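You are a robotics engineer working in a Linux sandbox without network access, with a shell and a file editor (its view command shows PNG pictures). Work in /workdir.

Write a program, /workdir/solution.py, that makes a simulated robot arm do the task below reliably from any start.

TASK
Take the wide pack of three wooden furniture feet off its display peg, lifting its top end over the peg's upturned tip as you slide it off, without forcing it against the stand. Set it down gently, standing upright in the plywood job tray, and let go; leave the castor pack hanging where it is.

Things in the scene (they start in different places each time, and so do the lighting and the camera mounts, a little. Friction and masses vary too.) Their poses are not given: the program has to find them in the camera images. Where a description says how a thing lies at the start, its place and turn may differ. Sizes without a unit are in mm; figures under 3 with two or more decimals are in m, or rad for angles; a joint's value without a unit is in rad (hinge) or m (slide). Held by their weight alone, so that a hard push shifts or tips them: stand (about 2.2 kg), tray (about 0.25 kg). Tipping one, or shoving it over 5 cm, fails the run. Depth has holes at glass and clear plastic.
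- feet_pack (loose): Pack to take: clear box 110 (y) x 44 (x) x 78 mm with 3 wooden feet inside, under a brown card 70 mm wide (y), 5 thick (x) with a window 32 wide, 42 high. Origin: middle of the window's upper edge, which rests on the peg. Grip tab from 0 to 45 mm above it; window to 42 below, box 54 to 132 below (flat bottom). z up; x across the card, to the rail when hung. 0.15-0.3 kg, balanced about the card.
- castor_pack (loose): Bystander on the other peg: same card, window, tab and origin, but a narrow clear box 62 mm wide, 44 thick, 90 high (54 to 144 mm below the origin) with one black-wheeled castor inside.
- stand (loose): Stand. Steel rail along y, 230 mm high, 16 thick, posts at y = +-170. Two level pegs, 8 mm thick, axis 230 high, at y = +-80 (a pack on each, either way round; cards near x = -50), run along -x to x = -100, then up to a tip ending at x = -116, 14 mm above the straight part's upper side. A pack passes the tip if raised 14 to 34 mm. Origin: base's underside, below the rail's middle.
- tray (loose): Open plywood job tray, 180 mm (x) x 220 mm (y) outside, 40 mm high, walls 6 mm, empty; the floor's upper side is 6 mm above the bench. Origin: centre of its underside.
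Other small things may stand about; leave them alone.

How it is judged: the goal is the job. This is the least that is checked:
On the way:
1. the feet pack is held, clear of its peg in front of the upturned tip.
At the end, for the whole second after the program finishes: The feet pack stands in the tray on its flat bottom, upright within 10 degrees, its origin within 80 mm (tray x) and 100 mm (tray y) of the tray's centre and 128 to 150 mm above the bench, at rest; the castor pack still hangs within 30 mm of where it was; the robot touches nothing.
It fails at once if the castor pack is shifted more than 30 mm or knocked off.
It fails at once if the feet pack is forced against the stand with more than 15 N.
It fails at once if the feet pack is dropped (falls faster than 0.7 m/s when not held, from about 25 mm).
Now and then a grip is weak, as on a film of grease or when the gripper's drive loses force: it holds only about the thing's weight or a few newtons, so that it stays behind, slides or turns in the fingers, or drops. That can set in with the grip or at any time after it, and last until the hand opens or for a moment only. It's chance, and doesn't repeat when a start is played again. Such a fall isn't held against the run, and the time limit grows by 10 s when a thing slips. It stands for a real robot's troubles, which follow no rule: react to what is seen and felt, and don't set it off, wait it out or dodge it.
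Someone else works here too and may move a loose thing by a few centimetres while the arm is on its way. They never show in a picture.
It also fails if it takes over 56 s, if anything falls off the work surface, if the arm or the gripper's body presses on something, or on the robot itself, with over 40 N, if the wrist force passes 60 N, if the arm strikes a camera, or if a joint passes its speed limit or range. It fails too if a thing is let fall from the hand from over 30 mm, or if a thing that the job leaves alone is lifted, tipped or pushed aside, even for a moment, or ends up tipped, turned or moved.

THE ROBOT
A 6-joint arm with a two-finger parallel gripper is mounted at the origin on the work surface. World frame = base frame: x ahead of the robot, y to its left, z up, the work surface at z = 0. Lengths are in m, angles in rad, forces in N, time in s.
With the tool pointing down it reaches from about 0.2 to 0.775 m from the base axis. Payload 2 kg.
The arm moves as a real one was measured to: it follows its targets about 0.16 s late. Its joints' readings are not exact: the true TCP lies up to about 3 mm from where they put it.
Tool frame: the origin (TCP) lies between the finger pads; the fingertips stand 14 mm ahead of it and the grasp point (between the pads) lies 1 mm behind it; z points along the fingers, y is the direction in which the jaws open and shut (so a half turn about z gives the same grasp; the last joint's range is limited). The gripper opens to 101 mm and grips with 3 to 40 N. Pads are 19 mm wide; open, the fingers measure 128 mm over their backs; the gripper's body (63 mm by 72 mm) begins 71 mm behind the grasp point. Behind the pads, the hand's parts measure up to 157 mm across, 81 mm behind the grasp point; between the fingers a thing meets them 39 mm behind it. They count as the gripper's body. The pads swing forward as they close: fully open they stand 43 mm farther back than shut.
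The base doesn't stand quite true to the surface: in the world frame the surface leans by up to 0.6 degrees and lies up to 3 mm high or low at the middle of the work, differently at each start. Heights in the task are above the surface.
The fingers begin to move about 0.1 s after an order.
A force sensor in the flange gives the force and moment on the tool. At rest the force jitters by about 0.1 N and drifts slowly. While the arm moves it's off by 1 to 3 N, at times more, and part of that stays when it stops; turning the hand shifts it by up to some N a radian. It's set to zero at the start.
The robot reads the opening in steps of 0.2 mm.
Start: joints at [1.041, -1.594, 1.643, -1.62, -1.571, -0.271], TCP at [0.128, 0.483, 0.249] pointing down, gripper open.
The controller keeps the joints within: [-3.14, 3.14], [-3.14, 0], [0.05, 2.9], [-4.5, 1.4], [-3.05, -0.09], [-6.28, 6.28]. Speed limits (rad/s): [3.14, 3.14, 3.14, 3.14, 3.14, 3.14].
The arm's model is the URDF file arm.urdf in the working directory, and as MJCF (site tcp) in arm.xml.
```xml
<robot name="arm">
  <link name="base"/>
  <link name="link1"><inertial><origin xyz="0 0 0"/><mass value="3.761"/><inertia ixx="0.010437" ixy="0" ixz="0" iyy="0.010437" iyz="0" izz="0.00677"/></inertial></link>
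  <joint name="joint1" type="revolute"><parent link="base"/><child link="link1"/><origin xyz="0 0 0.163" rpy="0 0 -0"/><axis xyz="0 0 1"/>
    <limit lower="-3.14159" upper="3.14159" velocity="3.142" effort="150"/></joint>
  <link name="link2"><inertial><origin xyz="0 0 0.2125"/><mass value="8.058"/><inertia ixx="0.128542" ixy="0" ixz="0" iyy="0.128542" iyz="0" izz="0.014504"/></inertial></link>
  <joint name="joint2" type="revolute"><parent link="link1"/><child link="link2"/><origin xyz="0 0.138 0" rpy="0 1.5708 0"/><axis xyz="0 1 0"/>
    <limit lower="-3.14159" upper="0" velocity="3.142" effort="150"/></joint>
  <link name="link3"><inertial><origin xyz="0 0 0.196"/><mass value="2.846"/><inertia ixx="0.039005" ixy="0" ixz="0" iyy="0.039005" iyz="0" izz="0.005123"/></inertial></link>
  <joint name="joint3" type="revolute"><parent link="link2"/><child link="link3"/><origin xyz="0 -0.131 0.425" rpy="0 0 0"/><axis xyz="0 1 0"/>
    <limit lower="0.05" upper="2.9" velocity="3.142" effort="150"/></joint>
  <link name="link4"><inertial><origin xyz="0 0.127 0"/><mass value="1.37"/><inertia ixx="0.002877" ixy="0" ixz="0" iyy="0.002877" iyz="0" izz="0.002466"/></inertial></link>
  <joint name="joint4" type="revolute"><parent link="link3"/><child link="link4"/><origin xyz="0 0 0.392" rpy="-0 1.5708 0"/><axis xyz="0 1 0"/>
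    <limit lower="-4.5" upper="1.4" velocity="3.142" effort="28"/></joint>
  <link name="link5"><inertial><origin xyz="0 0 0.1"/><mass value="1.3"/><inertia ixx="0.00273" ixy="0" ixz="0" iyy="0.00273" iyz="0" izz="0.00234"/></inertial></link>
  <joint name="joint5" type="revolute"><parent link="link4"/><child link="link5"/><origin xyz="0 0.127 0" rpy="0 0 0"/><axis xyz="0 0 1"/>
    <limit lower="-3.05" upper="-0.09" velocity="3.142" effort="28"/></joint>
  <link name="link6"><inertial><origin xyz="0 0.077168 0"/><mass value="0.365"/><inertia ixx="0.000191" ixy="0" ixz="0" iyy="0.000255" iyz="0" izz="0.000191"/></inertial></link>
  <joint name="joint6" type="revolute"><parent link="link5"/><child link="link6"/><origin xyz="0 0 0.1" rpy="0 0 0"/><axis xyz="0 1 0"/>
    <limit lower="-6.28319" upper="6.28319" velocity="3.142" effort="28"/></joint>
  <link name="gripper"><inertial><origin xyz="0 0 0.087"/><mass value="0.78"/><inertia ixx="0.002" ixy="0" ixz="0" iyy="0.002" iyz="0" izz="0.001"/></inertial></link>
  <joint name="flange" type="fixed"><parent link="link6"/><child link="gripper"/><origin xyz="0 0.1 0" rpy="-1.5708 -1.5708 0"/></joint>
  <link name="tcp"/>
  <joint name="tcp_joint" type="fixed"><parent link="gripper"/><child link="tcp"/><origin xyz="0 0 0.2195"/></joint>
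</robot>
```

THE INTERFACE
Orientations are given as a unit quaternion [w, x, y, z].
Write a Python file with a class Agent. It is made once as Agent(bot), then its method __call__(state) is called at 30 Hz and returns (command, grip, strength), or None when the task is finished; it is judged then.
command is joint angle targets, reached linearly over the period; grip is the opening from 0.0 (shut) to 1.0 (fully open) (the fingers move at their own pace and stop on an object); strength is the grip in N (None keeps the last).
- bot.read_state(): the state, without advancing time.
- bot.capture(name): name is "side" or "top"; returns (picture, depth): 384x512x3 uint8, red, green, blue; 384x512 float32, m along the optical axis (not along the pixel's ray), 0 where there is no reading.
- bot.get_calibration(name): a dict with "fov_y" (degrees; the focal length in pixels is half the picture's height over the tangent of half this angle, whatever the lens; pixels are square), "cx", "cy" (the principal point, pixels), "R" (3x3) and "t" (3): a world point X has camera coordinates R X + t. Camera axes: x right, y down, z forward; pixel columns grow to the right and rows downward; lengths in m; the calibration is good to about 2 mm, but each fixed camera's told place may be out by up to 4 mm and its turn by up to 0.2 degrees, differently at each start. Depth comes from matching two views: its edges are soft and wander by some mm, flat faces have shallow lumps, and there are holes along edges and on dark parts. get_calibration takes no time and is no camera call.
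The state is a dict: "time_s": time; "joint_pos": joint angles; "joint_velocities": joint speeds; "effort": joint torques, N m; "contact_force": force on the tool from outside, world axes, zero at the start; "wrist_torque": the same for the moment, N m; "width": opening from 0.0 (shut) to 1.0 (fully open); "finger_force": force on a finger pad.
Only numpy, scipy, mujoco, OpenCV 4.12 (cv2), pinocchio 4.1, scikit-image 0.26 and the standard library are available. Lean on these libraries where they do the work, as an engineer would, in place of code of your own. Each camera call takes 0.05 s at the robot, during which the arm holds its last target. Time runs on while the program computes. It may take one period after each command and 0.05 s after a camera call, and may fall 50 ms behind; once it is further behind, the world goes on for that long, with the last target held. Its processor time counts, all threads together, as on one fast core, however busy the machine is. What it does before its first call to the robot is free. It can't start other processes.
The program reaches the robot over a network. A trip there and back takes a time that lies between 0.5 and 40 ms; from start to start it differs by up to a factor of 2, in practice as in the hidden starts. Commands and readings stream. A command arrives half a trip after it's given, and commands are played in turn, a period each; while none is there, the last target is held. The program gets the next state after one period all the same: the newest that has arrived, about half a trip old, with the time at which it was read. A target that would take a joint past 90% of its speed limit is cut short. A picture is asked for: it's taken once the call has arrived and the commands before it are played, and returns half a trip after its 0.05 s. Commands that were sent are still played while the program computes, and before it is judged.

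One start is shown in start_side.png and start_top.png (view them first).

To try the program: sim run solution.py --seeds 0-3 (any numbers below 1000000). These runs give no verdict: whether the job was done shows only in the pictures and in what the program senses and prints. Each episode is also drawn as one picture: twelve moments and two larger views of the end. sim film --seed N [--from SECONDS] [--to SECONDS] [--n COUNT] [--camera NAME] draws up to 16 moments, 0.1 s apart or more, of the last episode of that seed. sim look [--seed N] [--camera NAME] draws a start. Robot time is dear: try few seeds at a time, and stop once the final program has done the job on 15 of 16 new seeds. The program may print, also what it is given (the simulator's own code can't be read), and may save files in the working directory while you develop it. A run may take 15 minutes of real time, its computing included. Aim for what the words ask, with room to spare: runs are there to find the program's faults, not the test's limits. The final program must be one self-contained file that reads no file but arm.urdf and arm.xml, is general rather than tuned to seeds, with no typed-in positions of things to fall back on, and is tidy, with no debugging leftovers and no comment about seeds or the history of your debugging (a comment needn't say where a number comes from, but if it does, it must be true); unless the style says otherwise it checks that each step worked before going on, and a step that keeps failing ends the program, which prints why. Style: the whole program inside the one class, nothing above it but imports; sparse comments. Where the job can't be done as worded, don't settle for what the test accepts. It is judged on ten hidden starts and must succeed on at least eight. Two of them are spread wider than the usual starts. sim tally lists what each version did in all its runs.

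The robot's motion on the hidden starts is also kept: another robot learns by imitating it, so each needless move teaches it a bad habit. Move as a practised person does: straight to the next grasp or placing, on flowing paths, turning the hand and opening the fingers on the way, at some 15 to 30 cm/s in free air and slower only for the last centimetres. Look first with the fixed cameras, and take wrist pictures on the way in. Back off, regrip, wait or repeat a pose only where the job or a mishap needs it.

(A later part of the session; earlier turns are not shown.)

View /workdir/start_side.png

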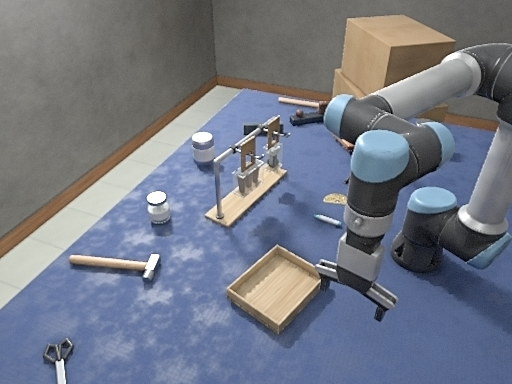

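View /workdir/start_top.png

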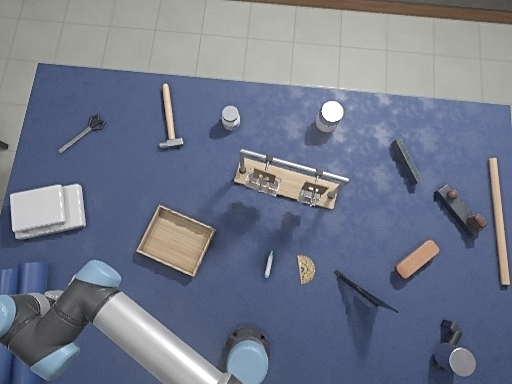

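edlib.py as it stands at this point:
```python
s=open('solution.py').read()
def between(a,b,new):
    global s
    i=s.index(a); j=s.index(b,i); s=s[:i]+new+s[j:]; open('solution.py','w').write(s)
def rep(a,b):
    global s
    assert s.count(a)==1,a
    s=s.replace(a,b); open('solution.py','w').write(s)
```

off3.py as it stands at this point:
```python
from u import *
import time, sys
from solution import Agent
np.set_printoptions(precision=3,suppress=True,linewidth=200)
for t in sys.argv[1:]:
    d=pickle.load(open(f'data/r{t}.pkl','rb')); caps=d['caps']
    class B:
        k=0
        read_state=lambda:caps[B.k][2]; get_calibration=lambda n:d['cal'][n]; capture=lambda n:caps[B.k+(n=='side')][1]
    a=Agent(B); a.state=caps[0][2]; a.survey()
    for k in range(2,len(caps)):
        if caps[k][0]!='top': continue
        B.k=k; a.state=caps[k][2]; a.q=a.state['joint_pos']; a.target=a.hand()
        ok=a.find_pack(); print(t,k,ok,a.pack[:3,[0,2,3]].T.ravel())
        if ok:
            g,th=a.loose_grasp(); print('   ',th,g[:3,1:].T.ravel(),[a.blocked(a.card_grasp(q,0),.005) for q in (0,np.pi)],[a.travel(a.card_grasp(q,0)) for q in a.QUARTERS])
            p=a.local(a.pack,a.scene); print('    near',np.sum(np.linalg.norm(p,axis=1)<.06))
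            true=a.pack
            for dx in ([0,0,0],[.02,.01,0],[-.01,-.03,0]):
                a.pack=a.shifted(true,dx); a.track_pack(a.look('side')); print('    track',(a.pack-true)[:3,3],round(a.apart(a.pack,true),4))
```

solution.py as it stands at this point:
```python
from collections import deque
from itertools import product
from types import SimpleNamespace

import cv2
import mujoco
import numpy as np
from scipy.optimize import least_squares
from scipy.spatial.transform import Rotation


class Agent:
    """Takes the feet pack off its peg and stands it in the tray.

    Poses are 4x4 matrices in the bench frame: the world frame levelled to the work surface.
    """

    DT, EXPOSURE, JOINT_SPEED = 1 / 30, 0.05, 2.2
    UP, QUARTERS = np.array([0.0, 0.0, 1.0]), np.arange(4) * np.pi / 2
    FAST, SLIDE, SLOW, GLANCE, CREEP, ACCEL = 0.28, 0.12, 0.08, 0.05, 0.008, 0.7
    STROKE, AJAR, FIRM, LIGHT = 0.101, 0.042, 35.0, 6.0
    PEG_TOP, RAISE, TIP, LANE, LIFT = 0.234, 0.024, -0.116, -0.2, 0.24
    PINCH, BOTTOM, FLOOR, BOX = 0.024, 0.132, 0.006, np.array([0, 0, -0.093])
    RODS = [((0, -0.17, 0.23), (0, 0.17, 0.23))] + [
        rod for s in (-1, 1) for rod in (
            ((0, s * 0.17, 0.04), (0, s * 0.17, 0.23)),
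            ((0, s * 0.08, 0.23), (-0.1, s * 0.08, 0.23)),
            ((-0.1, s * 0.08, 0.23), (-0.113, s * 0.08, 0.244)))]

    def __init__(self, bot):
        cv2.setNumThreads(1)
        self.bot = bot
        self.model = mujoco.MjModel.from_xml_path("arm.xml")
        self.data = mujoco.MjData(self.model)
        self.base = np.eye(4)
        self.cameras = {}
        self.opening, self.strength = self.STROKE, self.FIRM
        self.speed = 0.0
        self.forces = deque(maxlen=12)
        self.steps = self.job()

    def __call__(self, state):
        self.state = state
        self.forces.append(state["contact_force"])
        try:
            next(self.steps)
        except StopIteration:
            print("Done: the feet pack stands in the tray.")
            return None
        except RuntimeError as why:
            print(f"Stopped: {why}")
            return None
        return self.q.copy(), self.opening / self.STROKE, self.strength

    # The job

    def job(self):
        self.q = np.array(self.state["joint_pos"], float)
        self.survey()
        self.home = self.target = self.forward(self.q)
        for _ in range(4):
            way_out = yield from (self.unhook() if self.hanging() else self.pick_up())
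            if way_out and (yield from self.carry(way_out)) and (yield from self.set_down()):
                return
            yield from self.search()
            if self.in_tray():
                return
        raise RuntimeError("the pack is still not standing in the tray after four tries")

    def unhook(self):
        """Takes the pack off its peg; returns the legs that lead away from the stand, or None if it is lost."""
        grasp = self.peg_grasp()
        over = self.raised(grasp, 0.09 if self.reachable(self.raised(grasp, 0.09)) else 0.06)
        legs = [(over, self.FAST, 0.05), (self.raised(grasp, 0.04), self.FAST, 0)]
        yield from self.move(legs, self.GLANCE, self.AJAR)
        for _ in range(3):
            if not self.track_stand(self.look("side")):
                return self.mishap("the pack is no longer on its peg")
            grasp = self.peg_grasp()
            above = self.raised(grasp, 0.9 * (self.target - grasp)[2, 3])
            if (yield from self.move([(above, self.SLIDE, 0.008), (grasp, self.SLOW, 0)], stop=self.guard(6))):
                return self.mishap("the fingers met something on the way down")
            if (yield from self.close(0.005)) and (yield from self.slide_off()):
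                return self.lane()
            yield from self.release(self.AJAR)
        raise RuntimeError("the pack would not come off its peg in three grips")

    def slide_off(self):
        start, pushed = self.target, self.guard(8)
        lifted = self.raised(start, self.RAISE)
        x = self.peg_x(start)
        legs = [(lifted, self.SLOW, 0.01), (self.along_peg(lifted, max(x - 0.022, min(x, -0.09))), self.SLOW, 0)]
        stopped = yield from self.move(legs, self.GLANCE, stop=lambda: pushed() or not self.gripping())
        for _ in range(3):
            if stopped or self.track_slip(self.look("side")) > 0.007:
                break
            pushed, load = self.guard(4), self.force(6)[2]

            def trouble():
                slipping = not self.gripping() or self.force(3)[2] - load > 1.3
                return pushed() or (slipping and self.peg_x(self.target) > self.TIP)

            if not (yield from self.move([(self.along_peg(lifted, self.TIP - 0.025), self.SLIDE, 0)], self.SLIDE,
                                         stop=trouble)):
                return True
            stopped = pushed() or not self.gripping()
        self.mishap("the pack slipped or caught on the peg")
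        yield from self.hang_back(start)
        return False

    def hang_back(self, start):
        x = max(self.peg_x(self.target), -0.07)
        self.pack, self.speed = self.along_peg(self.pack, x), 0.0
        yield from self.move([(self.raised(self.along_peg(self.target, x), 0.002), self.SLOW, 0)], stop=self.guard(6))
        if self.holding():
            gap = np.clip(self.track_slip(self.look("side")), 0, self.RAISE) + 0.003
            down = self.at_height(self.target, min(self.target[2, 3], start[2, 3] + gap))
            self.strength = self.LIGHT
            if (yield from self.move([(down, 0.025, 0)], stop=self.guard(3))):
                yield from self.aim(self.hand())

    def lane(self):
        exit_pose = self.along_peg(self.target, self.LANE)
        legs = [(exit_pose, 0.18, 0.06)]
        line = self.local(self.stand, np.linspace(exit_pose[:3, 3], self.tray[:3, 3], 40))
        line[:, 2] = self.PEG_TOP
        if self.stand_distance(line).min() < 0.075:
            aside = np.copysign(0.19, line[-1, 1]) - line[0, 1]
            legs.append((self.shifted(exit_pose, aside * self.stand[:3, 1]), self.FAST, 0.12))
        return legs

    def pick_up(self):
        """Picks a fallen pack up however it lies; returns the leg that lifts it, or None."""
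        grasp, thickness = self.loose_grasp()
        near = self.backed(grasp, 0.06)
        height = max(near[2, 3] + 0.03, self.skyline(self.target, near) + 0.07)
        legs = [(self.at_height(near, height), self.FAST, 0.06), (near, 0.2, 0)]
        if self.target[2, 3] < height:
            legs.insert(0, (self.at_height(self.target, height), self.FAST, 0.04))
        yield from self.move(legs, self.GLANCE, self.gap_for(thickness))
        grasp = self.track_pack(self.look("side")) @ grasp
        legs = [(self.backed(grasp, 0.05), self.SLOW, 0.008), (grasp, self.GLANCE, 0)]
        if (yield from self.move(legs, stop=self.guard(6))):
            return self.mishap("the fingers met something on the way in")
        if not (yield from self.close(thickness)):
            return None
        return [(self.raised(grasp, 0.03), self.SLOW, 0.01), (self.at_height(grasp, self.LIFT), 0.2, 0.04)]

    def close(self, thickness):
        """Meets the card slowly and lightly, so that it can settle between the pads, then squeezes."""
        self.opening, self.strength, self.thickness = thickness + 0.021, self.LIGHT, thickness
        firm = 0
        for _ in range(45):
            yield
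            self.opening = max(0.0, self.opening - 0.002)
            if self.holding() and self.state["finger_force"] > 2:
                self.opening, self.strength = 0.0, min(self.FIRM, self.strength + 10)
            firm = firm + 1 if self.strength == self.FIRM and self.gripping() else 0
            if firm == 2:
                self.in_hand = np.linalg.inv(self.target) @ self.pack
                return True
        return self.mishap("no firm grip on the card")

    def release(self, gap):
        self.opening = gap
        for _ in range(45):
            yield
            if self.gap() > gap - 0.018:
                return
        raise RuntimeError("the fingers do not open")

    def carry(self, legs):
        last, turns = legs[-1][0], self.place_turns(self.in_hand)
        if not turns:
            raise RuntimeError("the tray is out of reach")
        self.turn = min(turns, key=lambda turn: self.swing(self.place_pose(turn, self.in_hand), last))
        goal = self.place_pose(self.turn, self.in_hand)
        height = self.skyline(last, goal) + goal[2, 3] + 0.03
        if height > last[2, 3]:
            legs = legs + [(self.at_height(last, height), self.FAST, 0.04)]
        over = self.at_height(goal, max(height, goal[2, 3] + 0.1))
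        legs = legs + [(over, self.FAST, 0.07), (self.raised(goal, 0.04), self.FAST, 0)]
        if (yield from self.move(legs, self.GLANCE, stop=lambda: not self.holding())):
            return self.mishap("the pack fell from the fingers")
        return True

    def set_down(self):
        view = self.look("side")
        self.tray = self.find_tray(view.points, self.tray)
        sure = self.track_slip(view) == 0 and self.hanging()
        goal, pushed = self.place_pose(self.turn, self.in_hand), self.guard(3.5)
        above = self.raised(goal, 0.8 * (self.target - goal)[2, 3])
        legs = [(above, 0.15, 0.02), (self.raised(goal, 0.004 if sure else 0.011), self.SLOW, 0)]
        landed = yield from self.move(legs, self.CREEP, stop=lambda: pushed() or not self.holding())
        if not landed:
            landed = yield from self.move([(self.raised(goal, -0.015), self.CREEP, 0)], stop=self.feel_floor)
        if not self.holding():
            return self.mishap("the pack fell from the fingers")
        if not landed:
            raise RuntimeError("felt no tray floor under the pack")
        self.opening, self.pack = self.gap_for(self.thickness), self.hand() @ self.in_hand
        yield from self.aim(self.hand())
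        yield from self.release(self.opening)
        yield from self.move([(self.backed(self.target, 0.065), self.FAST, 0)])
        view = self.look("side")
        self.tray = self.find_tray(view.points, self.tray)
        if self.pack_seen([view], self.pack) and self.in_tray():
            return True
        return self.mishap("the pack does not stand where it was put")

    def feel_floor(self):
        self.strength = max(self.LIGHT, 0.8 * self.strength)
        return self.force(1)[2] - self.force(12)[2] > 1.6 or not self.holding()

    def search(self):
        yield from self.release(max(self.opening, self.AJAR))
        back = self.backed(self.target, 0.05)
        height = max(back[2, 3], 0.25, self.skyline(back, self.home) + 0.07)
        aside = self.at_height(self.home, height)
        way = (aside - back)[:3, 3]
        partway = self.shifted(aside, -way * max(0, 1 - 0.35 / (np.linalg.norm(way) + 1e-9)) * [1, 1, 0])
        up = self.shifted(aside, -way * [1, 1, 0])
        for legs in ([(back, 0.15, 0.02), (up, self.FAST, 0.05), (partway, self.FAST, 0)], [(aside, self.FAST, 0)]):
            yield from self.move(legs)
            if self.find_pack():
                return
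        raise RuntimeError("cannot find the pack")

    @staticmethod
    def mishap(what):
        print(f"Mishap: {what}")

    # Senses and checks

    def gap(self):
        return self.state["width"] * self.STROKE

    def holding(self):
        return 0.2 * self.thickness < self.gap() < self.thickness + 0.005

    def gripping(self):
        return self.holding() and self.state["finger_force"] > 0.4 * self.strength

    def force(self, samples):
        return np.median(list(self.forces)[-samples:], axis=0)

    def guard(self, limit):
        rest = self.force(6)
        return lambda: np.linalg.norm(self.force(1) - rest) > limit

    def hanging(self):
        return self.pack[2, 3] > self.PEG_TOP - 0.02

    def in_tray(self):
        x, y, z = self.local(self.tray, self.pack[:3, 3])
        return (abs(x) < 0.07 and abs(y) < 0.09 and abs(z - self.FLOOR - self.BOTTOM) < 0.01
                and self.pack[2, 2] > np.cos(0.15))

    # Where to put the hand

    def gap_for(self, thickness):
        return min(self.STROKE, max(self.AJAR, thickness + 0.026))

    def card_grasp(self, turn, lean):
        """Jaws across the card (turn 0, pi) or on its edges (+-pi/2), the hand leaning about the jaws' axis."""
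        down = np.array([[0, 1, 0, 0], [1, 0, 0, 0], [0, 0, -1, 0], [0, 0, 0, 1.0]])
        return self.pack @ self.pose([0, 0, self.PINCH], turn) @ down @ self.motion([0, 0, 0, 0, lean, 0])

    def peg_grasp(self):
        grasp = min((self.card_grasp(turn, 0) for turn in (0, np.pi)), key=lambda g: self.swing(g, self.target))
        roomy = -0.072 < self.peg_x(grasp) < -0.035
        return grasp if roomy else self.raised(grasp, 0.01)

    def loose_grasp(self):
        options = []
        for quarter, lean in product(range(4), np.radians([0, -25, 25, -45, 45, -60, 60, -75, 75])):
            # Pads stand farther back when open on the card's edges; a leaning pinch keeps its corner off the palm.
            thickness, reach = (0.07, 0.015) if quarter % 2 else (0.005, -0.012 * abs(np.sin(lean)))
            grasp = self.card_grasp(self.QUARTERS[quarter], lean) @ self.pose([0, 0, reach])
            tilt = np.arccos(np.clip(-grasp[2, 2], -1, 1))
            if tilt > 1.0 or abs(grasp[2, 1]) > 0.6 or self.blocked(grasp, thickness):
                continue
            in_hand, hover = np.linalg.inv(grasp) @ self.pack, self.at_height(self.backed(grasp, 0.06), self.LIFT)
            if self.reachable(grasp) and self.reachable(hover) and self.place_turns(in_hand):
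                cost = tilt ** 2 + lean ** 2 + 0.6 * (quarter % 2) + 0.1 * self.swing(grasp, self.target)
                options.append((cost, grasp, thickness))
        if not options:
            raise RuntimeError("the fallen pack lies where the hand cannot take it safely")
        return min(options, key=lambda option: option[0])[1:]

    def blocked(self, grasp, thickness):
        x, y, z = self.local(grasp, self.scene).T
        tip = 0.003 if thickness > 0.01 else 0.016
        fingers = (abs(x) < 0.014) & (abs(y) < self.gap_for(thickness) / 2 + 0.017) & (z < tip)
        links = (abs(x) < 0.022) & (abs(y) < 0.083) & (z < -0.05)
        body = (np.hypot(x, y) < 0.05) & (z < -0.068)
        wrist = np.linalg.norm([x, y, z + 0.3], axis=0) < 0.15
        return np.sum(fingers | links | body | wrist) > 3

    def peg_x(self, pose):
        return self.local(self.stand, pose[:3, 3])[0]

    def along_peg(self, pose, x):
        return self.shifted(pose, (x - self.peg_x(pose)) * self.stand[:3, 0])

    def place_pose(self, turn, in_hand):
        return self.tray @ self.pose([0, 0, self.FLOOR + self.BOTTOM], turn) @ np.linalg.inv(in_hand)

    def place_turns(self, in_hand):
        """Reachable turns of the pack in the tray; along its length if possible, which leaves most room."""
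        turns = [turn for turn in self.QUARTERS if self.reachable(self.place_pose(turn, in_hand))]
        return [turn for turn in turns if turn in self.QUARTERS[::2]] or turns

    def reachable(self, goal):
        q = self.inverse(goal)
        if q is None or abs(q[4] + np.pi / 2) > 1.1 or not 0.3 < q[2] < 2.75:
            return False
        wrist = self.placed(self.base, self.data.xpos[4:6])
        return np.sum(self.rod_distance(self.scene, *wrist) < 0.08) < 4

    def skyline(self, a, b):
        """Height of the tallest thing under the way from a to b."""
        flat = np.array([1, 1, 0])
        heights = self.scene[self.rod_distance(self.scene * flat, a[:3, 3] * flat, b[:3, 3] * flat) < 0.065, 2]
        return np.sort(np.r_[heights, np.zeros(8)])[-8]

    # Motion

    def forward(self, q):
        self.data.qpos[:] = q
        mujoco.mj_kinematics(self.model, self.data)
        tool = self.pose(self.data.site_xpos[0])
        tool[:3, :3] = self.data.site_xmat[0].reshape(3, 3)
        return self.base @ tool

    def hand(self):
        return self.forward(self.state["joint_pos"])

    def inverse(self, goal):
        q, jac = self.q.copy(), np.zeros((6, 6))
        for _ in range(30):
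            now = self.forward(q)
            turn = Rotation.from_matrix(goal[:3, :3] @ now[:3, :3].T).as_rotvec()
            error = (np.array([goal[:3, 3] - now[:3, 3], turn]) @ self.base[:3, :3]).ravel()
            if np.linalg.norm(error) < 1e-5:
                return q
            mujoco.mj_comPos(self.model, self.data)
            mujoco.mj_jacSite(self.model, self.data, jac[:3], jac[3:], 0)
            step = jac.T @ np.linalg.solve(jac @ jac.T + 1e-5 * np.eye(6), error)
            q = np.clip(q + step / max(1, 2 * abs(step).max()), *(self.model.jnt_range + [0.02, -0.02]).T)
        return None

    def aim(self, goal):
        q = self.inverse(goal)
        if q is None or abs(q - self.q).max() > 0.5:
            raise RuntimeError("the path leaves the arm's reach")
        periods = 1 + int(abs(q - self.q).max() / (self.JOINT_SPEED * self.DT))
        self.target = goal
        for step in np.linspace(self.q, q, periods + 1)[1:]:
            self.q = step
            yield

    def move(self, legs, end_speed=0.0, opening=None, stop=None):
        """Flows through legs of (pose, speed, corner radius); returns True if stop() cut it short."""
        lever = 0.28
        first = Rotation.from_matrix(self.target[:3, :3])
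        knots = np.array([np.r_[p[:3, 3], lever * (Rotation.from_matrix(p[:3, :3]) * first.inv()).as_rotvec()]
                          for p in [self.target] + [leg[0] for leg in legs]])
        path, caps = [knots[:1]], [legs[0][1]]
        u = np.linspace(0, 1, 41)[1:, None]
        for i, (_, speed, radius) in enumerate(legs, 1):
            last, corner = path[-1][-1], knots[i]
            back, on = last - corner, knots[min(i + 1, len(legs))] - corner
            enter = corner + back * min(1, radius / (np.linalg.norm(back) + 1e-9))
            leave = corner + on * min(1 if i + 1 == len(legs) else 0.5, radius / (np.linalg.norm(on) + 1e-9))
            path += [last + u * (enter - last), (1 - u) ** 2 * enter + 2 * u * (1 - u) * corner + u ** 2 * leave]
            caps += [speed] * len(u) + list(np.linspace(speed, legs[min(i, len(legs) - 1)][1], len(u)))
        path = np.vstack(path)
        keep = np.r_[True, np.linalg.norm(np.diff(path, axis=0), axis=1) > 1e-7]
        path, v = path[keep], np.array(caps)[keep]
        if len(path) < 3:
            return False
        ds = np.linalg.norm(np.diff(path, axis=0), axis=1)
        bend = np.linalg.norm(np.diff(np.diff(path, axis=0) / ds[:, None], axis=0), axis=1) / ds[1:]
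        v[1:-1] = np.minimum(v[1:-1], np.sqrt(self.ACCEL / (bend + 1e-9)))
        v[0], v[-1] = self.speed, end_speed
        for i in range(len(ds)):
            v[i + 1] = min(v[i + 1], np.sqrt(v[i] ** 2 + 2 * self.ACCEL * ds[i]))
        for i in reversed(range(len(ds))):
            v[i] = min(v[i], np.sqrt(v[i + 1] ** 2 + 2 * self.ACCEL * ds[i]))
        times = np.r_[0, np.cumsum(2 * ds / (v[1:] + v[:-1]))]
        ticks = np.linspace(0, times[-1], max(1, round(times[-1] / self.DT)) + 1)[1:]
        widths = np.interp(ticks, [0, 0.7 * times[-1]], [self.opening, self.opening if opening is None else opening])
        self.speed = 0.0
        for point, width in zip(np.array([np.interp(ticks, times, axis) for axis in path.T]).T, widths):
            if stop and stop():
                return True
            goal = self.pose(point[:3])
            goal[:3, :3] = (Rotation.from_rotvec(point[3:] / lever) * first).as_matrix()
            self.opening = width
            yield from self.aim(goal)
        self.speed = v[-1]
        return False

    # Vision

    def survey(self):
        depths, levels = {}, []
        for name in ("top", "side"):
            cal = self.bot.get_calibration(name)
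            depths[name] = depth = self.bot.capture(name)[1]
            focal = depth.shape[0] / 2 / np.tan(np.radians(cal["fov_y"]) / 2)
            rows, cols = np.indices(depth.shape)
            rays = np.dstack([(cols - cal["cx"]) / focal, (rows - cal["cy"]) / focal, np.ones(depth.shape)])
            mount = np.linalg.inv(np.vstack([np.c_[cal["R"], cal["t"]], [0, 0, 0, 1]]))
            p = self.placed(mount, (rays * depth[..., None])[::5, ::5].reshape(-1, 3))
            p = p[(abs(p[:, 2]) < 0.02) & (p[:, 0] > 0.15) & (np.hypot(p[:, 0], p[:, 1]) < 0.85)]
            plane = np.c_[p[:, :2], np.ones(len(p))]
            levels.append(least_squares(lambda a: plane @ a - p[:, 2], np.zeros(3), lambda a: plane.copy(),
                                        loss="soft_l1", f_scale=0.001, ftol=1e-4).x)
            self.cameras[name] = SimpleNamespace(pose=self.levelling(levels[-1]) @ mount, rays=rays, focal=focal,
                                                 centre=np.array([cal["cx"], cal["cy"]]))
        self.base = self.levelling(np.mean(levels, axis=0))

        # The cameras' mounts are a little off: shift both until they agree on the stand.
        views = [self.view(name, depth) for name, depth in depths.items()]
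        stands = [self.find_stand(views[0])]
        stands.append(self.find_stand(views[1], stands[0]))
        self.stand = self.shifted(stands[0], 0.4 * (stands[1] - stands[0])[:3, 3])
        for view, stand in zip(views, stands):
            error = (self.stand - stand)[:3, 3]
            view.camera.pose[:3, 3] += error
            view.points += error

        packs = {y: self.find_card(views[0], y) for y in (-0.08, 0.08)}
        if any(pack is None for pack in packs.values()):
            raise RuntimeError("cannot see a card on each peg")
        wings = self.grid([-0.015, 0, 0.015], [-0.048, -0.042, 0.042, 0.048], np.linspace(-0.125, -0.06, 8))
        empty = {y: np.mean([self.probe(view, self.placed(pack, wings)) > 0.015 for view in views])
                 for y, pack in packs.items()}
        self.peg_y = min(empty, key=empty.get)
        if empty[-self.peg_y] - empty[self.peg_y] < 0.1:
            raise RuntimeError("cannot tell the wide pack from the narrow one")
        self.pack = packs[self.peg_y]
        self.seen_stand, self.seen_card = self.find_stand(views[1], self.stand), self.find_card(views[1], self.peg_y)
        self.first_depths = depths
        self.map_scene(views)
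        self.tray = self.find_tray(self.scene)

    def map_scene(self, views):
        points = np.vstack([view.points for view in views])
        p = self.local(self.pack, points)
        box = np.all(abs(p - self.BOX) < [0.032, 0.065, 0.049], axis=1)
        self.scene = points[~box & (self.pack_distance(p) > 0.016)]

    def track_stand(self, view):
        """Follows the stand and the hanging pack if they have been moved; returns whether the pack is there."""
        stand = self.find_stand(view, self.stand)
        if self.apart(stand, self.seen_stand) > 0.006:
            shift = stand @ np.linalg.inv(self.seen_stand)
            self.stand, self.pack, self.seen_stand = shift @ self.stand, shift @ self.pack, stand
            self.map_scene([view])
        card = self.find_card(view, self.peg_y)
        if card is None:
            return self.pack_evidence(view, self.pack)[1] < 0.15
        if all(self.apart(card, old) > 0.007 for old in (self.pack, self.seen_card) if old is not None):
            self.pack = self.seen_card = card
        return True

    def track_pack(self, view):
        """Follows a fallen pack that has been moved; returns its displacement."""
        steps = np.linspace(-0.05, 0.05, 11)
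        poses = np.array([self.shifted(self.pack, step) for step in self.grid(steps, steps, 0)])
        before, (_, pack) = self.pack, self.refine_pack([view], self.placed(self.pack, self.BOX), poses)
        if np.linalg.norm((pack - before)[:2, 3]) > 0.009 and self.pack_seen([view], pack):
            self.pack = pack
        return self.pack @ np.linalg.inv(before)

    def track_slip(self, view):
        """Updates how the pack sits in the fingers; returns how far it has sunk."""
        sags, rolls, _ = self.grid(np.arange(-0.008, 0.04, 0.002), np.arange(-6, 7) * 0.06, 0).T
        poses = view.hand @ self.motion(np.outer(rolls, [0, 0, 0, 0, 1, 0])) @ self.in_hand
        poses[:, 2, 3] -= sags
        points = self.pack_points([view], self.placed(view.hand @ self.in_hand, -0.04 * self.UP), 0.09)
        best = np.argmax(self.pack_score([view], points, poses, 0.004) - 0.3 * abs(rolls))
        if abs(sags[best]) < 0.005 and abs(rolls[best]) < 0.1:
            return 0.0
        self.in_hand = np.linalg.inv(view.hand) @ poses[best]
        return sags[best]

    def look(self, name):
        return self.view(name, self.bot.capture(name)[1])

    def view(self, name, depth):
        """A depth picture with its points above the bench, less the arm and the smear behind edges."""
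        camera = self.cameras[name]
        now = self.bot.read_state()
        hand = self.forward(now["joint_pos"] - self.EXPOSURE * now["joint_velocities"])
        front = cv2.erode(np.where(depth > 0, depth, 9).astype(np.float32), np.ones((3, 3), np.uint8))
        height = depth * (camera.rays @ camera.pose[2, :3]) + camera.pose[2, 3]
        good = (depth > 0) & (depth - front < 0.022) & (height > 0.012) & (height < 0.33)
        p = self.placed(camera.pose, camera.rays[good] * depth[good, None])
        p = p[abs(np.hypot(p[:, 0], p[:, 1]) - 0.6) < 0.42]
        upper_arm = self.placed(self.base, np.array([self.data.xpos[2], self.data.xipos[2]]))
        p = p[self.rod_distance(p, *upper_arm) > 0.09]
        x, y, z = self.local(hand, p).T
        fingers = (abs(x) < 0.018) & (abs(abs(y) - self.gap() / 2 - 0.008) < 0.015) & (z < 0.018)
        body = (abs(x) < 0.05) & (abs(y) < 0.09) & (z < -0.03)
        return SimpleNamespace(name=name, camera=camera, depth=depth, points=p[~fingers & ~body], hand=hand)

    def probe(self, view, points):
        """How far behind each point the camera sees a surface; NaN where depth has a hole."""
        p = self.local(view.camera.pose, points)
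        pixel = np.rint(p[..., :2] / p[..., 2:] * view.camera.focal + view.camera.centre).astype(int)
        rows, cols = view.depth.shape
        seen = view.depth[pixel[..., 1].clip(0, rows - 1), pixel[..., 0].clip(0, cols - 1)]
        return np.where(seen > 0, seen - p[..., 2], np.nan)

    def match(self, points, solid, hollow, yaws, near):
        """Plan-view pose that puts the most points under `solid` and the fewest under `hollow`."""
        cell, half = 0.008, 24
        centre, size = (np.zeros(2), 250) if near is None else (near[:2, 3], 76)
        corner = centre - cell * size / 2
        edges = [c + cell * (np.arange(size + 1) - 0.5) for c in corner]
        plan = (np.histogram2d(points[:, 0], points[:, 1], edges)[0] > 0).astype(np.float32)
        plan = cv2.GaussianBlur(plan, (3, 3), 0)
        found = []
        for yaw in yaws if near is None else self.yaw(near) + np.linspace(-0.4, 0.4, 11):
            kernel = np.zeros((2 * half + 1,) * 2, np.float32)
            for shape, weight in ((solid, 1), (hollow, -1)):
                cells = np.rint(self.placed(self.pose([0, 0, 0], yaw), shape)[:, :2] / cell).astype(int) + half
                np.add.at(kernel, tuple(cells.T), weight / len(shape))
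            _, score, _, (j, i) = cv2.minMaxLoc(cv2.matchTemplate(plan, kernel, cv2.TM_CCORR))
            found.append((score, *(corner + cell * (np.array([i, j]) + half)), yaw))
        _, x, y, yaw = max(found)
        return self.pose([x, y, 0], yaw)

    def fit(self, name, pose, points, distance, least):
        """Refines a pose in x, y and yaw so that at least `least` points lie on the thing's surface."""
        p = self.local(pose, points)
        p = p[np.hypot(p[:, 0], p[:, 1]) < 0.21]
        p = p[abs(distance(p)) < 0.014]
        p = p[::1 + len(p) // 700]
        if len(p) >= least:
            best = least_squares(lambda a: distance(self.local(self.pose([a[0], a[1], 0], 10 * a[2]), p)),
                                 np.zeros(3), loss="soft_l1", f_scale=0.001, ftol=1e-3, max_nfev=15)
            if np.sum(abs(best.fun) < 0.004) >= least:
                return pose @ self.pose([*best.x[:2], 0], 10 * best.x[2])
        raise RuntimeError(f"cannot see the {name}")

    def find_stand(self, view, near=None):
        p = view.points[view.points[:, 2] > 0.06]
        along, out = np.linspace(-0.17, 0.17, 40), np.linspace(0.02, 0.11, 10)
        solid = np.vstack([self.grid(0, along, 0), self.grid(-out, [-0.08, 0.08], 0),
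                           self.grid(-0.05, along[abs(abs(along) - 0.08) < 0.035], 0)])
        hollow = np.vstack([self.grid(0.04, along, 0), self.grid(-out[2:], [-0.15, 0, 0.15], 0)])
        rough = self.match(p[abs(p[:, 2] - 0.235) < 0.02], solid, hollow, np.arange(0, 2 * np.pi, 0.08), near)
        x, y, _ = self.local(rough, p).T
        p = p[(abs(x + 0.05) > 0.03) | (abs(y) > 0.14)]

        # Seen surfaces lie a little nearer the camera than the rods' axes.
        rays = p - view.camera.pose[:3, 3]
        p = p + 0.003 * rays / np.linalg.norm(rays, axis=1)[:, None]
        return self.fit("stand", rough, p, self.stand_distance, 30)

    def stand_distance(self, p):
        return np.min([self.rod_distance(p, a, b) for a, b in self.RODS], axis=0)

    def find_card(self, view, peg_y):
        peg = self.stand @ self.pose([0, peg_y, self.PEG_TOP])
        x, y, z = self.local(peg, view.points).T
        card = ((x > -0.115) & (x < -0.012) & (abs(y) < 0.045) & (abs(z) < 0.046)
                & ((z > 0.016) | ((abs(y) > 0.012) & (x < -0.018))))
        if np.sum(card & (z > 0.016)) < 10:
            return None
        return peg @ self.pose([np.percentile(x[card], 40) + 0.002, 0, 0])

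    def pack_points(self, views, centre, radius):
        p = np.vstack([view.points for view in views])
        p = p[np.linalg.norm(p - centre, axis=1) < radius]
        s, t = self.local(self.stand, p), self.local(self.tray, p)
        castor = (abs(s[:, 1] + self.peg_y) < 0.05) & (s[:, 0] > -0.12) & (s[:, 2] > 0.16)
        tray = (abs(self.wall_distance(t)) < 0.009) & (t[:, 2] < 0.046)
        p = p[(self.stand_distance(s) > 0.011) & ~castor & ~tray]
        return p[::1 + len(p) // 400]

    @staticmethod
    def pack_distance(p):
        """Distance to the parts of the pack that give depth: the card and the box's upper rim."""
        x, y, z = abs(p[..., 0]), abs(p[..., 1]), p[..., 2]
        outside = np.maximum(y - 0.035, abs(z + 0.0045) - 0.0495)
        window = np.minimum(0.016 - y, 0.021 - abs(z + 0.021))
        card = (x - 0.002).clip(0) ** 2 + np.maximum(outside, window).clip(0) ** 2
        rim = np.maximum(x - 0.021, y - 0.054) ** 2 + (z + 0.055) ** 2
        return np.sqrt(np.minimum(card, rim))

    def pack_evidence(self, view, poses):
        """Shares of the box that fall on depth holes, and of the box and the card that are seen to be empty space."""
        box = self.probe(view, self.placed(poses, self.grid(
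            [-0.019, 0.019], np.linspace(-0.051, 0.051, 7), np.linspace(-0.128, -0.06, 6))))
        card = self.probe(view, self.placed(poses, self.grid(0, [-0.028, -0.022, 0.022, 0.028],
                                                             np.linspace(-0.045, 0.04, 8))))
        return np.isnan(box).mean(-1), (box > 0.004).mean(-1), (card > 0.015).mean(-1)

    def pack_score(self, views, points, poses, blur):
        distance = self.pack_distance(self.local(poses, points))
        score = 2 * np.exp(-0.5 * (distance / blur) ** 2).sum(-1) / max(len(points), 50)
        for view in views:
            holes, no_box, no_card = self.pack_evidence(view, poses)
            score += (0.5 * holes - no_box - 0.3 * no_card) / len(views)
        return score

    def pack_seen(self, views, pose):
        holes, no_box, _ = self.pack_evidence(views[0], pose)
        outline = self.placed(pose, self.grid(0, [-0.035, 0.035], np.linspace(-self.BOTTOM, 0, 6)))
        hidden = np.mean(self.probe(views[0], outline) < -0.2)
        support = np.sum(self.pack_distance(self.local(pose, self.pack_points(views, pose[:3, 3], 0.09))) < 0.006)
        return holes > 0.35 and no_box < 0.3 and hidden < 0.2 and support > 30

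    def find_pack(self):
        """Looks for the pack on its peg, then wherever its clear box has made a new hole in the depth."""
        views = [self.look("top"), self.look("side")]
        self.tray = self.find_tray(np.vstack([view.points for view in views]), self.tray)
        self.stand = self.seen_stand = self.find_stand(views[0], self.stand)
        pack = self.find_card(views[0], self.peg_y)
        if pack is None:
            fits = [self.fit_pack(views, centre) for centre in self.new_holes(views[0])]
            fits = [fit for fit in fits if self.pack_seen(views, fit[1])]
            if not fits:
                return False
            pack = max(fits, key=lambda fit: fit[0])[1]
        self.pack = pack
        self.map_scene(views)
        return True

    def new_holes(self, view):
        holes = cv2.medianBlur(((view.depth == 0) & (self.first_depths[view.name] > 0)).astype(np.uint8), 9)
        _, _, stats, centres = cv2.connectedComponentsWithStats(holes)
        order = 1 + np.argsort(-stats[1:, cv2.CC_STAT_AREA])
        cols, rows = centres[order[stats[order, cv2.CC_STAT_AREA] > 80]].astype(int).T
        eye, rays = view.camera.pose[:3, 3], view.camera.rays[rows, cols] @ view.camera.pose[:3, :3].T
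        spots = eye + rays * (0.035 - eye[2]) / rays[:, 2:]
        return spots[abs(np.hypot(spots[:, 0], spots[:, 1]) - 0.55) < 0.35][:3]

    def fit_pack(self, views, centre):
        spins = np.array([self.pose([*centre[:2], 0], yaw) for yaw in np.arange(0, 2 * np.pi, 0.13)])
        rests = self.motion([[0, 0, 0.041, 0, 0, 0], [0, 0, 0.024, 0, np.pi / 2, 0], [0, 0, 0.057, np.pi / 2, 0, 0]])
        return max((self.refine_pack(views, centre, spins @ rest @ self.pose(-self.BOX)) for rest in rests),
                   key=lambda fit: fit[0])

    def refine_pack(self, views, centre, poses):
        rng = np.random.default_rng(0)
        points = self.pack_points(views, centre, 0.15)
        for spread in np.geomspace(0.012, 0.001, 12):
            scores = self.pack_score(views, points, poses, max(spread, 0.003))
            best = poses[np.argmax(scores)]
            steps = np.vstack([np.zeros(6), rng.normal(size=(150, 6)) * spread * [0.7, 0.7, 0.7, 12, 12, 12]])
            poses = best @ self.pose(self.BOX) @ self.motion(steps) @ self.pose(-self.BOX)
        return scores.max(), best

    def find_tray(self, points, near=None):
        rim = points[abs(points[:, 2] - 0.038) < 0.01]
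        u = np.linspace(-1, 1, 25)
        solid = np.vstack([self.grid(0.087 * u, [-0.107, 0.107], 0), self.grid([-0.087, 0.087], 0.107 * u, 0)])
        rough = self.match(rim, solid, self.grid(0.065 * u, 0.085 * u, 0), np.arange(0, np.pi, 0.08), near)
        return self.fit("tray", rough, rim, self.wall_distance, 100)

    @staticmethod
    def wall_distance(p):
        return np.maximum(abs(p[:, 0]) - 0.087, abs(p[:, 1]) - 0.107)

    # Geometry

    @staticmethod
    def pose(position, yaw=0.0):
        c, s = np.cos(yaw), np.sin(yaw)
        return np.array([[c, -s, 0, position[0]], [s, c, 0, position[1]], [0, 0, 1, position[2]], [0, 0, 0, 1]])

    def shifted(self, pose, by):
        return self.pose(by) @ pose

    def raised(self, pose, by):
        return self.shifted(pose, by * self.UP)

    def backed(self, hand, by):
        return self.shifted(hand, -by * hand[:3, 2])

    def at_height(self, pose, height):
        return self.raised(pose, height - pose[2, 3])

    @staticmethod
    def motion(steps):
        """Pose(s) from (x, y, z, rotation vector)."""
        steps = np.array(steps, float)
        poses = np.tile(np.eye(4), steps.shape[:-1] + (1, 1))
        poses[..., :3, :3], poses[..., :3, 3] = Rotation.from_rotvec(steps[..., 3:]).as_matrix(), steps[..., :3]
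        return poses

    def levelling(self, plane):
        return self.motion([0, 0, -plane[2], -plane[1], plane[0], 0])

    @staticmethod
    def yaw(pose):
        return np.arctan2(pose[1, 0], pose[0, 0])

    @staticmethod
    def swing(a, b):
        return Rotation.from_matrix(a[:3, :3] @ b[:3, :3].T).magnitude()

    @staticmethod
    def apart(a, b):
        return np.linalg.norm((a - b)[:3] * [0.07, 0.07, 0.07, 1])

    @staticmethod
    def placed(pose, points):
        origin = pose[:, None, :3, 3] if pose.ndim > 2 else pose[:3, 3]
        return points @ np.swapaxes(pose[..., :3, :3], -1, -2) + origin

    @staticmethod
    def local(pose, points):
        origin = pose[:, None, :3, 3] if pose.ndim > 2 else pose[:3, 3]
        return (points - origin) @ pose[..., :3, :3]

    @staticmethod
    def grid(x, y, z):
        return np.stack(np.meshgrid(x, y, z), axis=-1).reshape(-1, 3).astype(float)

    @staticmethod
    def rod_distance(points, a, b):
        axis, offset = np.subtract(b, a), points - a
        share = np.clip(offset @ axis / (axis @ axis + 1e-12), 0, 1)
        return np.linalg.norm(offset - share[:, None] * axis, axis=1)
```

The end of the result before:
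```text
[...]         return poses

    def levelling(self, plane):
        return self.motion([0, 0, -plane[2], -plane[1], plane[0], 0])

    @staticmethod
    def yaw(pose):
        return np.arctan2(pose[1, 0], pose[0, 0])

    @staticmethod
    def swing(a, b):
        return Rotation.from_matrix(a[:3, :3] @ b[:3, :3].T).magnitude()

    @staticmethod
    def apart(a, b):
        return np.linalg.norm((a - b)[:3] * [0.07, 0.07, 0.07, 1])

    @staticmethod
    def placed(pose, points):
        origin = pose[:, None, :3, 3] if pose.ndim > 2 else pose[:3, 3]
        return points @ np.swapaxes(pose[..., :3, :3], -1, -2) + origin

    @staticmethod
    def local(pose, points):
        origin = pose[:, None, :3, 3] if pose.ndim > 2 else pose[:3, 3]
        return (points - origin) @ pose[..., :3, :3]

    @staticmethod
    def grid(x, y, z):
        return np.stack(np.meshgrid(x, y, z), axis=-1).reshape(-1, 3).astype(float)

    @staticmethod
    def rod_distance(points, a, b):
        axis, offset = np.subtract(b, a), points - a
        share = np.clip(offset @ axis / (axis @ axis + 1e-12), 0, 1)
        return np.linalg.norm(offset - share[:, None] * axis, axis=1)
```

```bash
cd /workdir; python - <<'E'
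from edlib import *
between('    def set_down','        self.opening, self.pack = self.gap_for','''    def lower(self):
        """Brings the pack down until the floor is felt; a contact that comes early or not at all is checked by eye."""
        for attempt in range(4):
            view = self.look("side")
            self.tray = self.find_tray(view.points, self.tray)
            sure = self.track_slip(view) == 0 and self.hanging()
            goal, pushed = self.place_pose(self.turn, self.in_hand), self.guard(3.5)
            if not self.holding() or (attempt and (view.hand - goal)[2, 3] < 0.006):
                return
            above = self.raised(goal, 0.8 * (self.target - goal)[2, 3])
            legs = [(above, 0.15, 0.02), (self.raised(goal, 0.004 if sure else 0.011), self.SLOW, 0)]
            if (yield from self.move(legs, self.CREEP, stop=lambda: pushed() or not self.holding())):
                yield from self.aim(self.hand())
            elif (yield from self.move([(self.raised(goal, -0.012), self.CREEP, 0)], stop=self.feel_floor)):
                return
        raise RuntimeError("the pack does not reach the tray's floor")

    def set_down(self):
        yield from self.lower()
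        if not self.holding():
            return self.mishap("the pack fell from the fingers")
''')
rep('''        self.opening, self.pack = self.gap_for(self.thickness), self.hand() @ self.in_hand
''','''        self.opening = self.gap_for(self.thickness)
        self.pack = self.at_height(self.hand() @ self.in_hand, self.FLOOR + self.BOTTOM)
''')
rep("returns the leg that lifts it","returns the legs that lift it")
rep("Picks a fallen pack up however it lies;","Picks up a fallen pack by its card;")
E
awk 'length>120' solution.py; sim run solution.py --seeds 100-107
```

```text
seed 100: ran (11.28 s, 0.1 s of it while the program computed)
  peaks (forces smoothed over 0.04 s; joint_speed as a share of its limit): {'wrist_N': 6.88, 'joint_speed': 0.22}
  printed:
    Done: the feet pack stands in the tray.
seed 101: ran (12.52 s, 0.1 s of it while the program computed)
  peaks (forces smoothed over 0.04 s; joint_speed as a share of its limit): {'wrist_N': 4.54, 'joint_speed': 0.27}
  printed:
    Done: the feet pack stands in the tray.
seed 102: ran (12.9 s, 0.09 s of it while the program computed)
  peaks (forces smoothed over 0.04 s; joint_speed as a share of its limit): {'wrist_N': 5.51, 'joint_speed': 0.29}; upsets: ['tray was moved 26 mm at 9.3 s']
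  printed:
    Done: the feet pack stands in the tray.
seed 103: ran (11.96 s, 0.1 s of it while the program computed)
  peaks (forces smoothed over 0.04 s; joint_speed as a share of its limit): {'wrist_N': 4.79, 'joint_speed': 0.27}; upsets: ['tray was moved 18 mm at 8.1 s']
  printed:
    Done: the feet pack stands in the tray.
seed 104: ran (12.79 s, 0.08 s of it while the program computed)
  peaks (forces smoothed over 0.04 s; joint_speed as a share of its limit): {'wrist_N': 5.72, 'joint_speed': 0.23}
  printed:
    Mishap: the pack slipped or caught on the peg
    Done: the feet pack stands in the tray.
seed 105: ran (11.82 s, 0.09 s of it while the program computed)
  peaks (forces smoothed over 0.04 s; joint_speed as a share of its limit): {'wrist_N': 7.38, 'joint_speed': 0.25}; upsets: ['tray was moved 29 mm at 8.4 s']
  printed:
    Done: the feet pack stands in the tray.
seed 106: ran (10.65 s, 0.09 s of it while the program computed)
  peaks (forces smoothed over 0.04 s; joint_speed as a share of its limit): {'wrist_N': 6.21, 'joint_speed': 0.24}
  printed:
    Done: the feet pack stands in the tray.
seed 107: ran (11.67 s, 0.09 s of it while the program computed)
  peaks (forces smoothed over 0.04 s; joint_speed as a share of its limit): {'wrist_N': 8.06, 'joint_speed': 0.32}
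  printed:
    Done: the feet pack stands in the tray.
seed 100 drawn, picture: /workdir/pics/film_36_100.png
seed 101 drawn, picture: /workdir/pics/film_36_101.png
seed 102 drawn, picture: /workdir/pics/film_36_102.png
seed 103 drawn, picture: /workdir/pics/film_36_103.png
seed 104 drawn, picture: /workdir/pics/film_36_104.png
seed 105 drawn, picture: /workdir/pics/film_36_105.png
seed 106 drawn, picture: /workdir/pics/film_36_106.png
seed 107 drawn, picture: /workdir/pics/film_36_107.png
8 run
```

```bash
cd /workdir; sim run solution.py --seeds 108-115 | grep -v drawn; python - <<'E'
import cv2,glob,numpy as np
ims=[]
for s in range(100,116):
    im=cv2.imread(sorted(glob.glob(f'pics/film_*_{s}.png'))[-1])[725:,700:1130].copy(); cv2.putText(im,str(s),(5,20),0,.7,(0,255,255),2); ims.append(im)
cv2.imwrite('pics/ends.png',np.vstack([np.hstack(ims[i:i+4]) for i in range(0,16,4)]))
E
sim tally
```

View /workdir/pics/ends.png

```text
seed 108: ran (12.41 s, 0.09 s of it while the program computed)
  peaks (forces smoothed over 0.04 s; joint_speed as a share of its limit): {'wrist_N': 11.2, 'joint_speed': 0.28}; upsets: ['tray was moved 27 mm at 8.5 s']
  printed:
    Done: the feet pack stands in the tray.
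seed 109: ran (11.34 s, 0.09 s of it while the program computed)
  peaks (forces smoothed over 0.04 s; joint_speed as a share of its limit): {'wrist_N': 7.36, 'joint_speed': 0.24}
  printed:
    Done: the feet pack stands in the tray.
seed 110: ran (10.92 s, 0.09 s of it while the program computed)
  peaks (forces smoothed over 0.04 s; joint_speed as a share of its limit): {'wrist_N': 4.58, 'joint_speed': 0.25}
  printed:
    Done: the feet pack stands in the tray.
seed 111: ran (11.57 s, 0.09 s of it while the program computed)
  peaks (forces smoothed over 0.04 s; joint_speed as a share of its limit): {'wrist_N': 3.1, 'joint_speed': 0.3}
  printed:
    Done: the feet pack stands in the tray.
seed 112: ran (10.32 s, 0.09 s of it while the program computed)
  peaks (forces smoothed over 0.04 s; joint_speed as a share of its limit): {'wrist_N': 7.53, 'joint_speed': 0.24}
  printed:
    Done: the feet pack stands in the tray.
seed 113: ran (12.61 s, 0.09 s of it while the program computed)
  peaks (forces smoothed over 0.04 s; joint_speed as a share of its limit): {'wrist_N': 7.98, 'joint_speed': 0.31}
  printed:
    Done: the feet pack stands in the tray.
seed 114: ran (11.92 s, 0.09 s of it while the program computed)
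  peaks (forces smoothed over 0.04 s; joint_speed as a share of its limit): {'wrist_N': 3.61, 'joint_speed': 0.28}
  printed:
    Done: the feet pack stands in the tray.
seed 115: ran (13.93 s, 0.1 s of it while the program computed)
  peaks (forces smoothed over 0.04 s; joint_speed as a share of its limit): {'wrist_N': 4.6, 'joint_speed': 0.29}
  printed:
    Mishap: the pack slipped or caught on the peg
    Done: the feet pack stands in the tray.
8 run
version 1, cap.py: 8 runs, on seeds 0-7; peak wrist force 0 N, highest fall 0 mm, largest shift of a thing to be left alone 2 mm
version 2, dev.py: 4 runs, on seeds 0-3; peak wrist force 23 N, highest fall 0 mm, largest shift of a thing to be left alone 1 mm
version 3, dev.py: 6 runs, on seeds 4-9; peak wrist force 10 N, highest fall 0 mm, largest shift of a thing to be left alone 1 mm
version 4, devt.py: 4 runs, on seeds 0-3; peak wrist force 19 N, highest fall 86 mm, largest shift of a thing to be left alone 2 mm
version 5, devt.py: 6 runs, on seeds 2-7; peak wrist force 6 N, highest fall 62 mm, largest shift of a thing to be left alone 1 mm
version 6, solution.py as it stands: 16 runs, on seeds 100-115; peak wrist force 11 N, highest fall 0 mm, largest shift of a thing to be left alone 1 mm
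```

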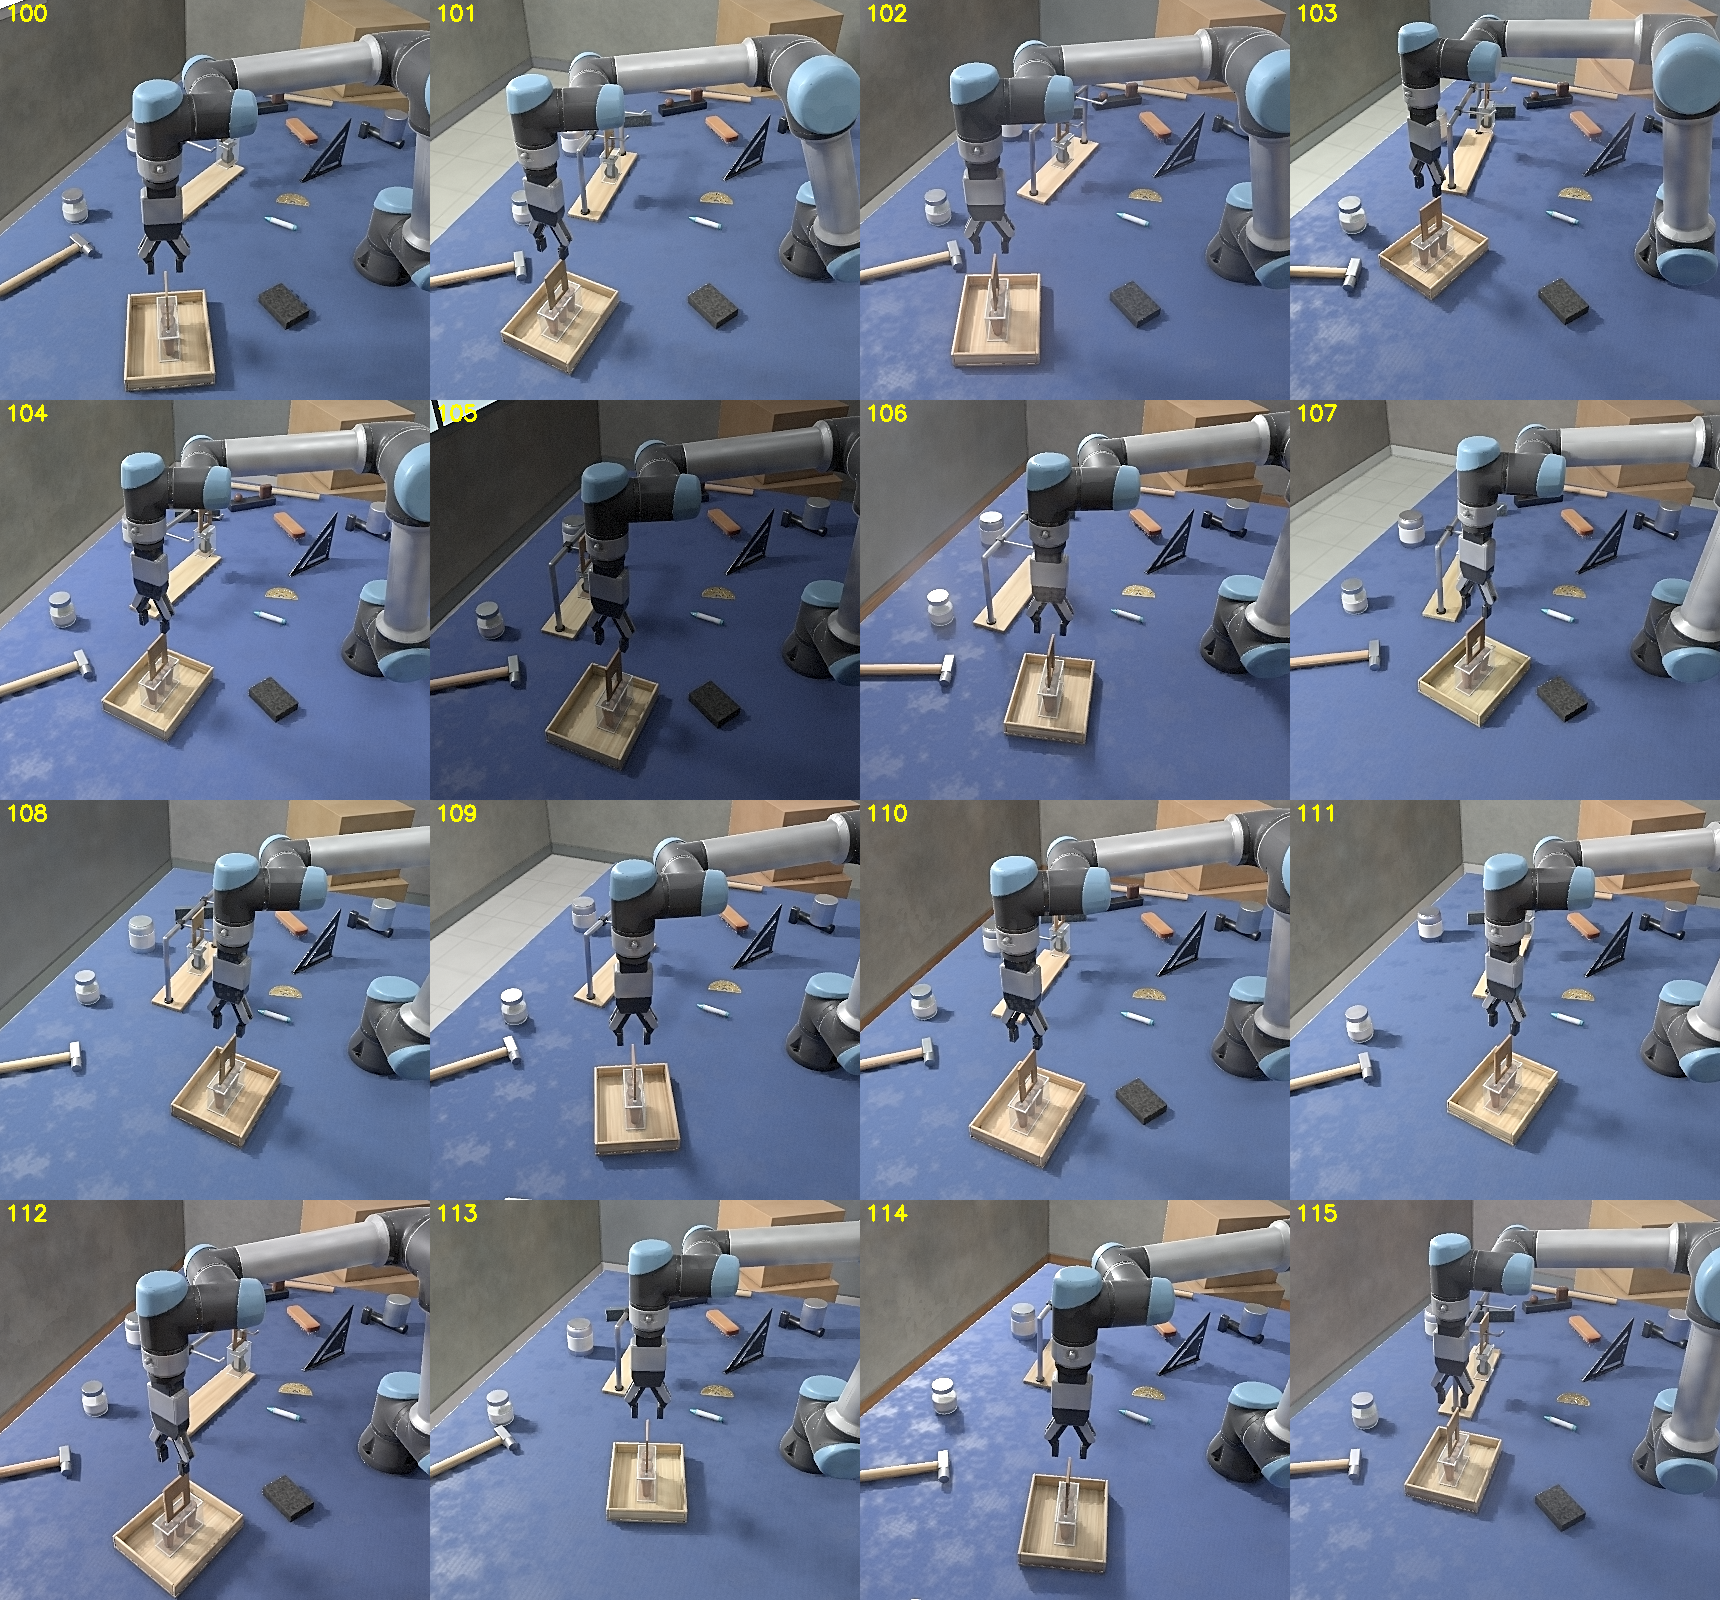

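```bash
cd /workdir; sed -i 's/,\[a.blocked.*QUARTERS\])/)/' off3.py; OMP_NUM_THREADS=1 python off3.py d16545 d29123 83456 03550 45106 | grep -v -e track -e near; wc -l solution.py
```

```text
d16545 4 True [-0.992 -0.124 -0.011 -0.015  0.033  0.999  0.485  0.144  0.133]
    0.005 [ 0.992  0.124  0.011  0.015 -0.033 -0.999  0.484  0.144  0.157]
d16545 6 True [ 0.995  0.104 -0.     0.001 -0.003  1.     0.486  0.141  0.131]
    0.005 [ 0.995  0.104 -0.    -0.001  0.003 -1.     0.486  0.141  0.155]
d29123 4 True [-0.984 -0.18  -0.013 -0.011 -0.011  1.     0.511 -0.115  0.133]
    0.005 [ 0.984  0.18   0.013  0.011  0.011 -1.     0.511 -0.115  0.157]
d29123 6 True [-0.98  -0.197 -0.003 -0.001 -0.007  1.     0.51  -0.112  0.133]
    0.005 [ 0.98   0.197  0.003  0.001  0.007 -1.     0.51  -0.112  0.157]
83456 4 True [ 0.443  0.221 -0.869  0.768  0.407  0.494  0.586  0.468  0.092]
    0.07 [ 0.463 -0.886  0.011 -0.001 -0.012 -1.     0.605  0.477  0.089]
83456 7 True [ 0.183  0.084 -0.979  0.876  0.438  0.202  0.6    0.474  0.052]
    0.07 [ 0.446 -0.895  0.006 -0.05  -0.032 -0.998  0.621  0.484  0.042]
03550 4 True [ 0.177  0.051 -0.983  0.965  0.186  0.184  0.613  0.394  0.048]
    0.07 [ 0.192 -0.981 -0.017 -0.079  0.001 -0.997  0.635  0.398  0.038]
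45106 4 True [-0.907  0.42   0.012  0.419  0.903  0.095  0.516  0.498  0.072]
    0.005 [ 0.907 -0.42  -0.012 -0.08  -0.145 -0.986  0.527  0.521  0.085]
740 solution.py
```

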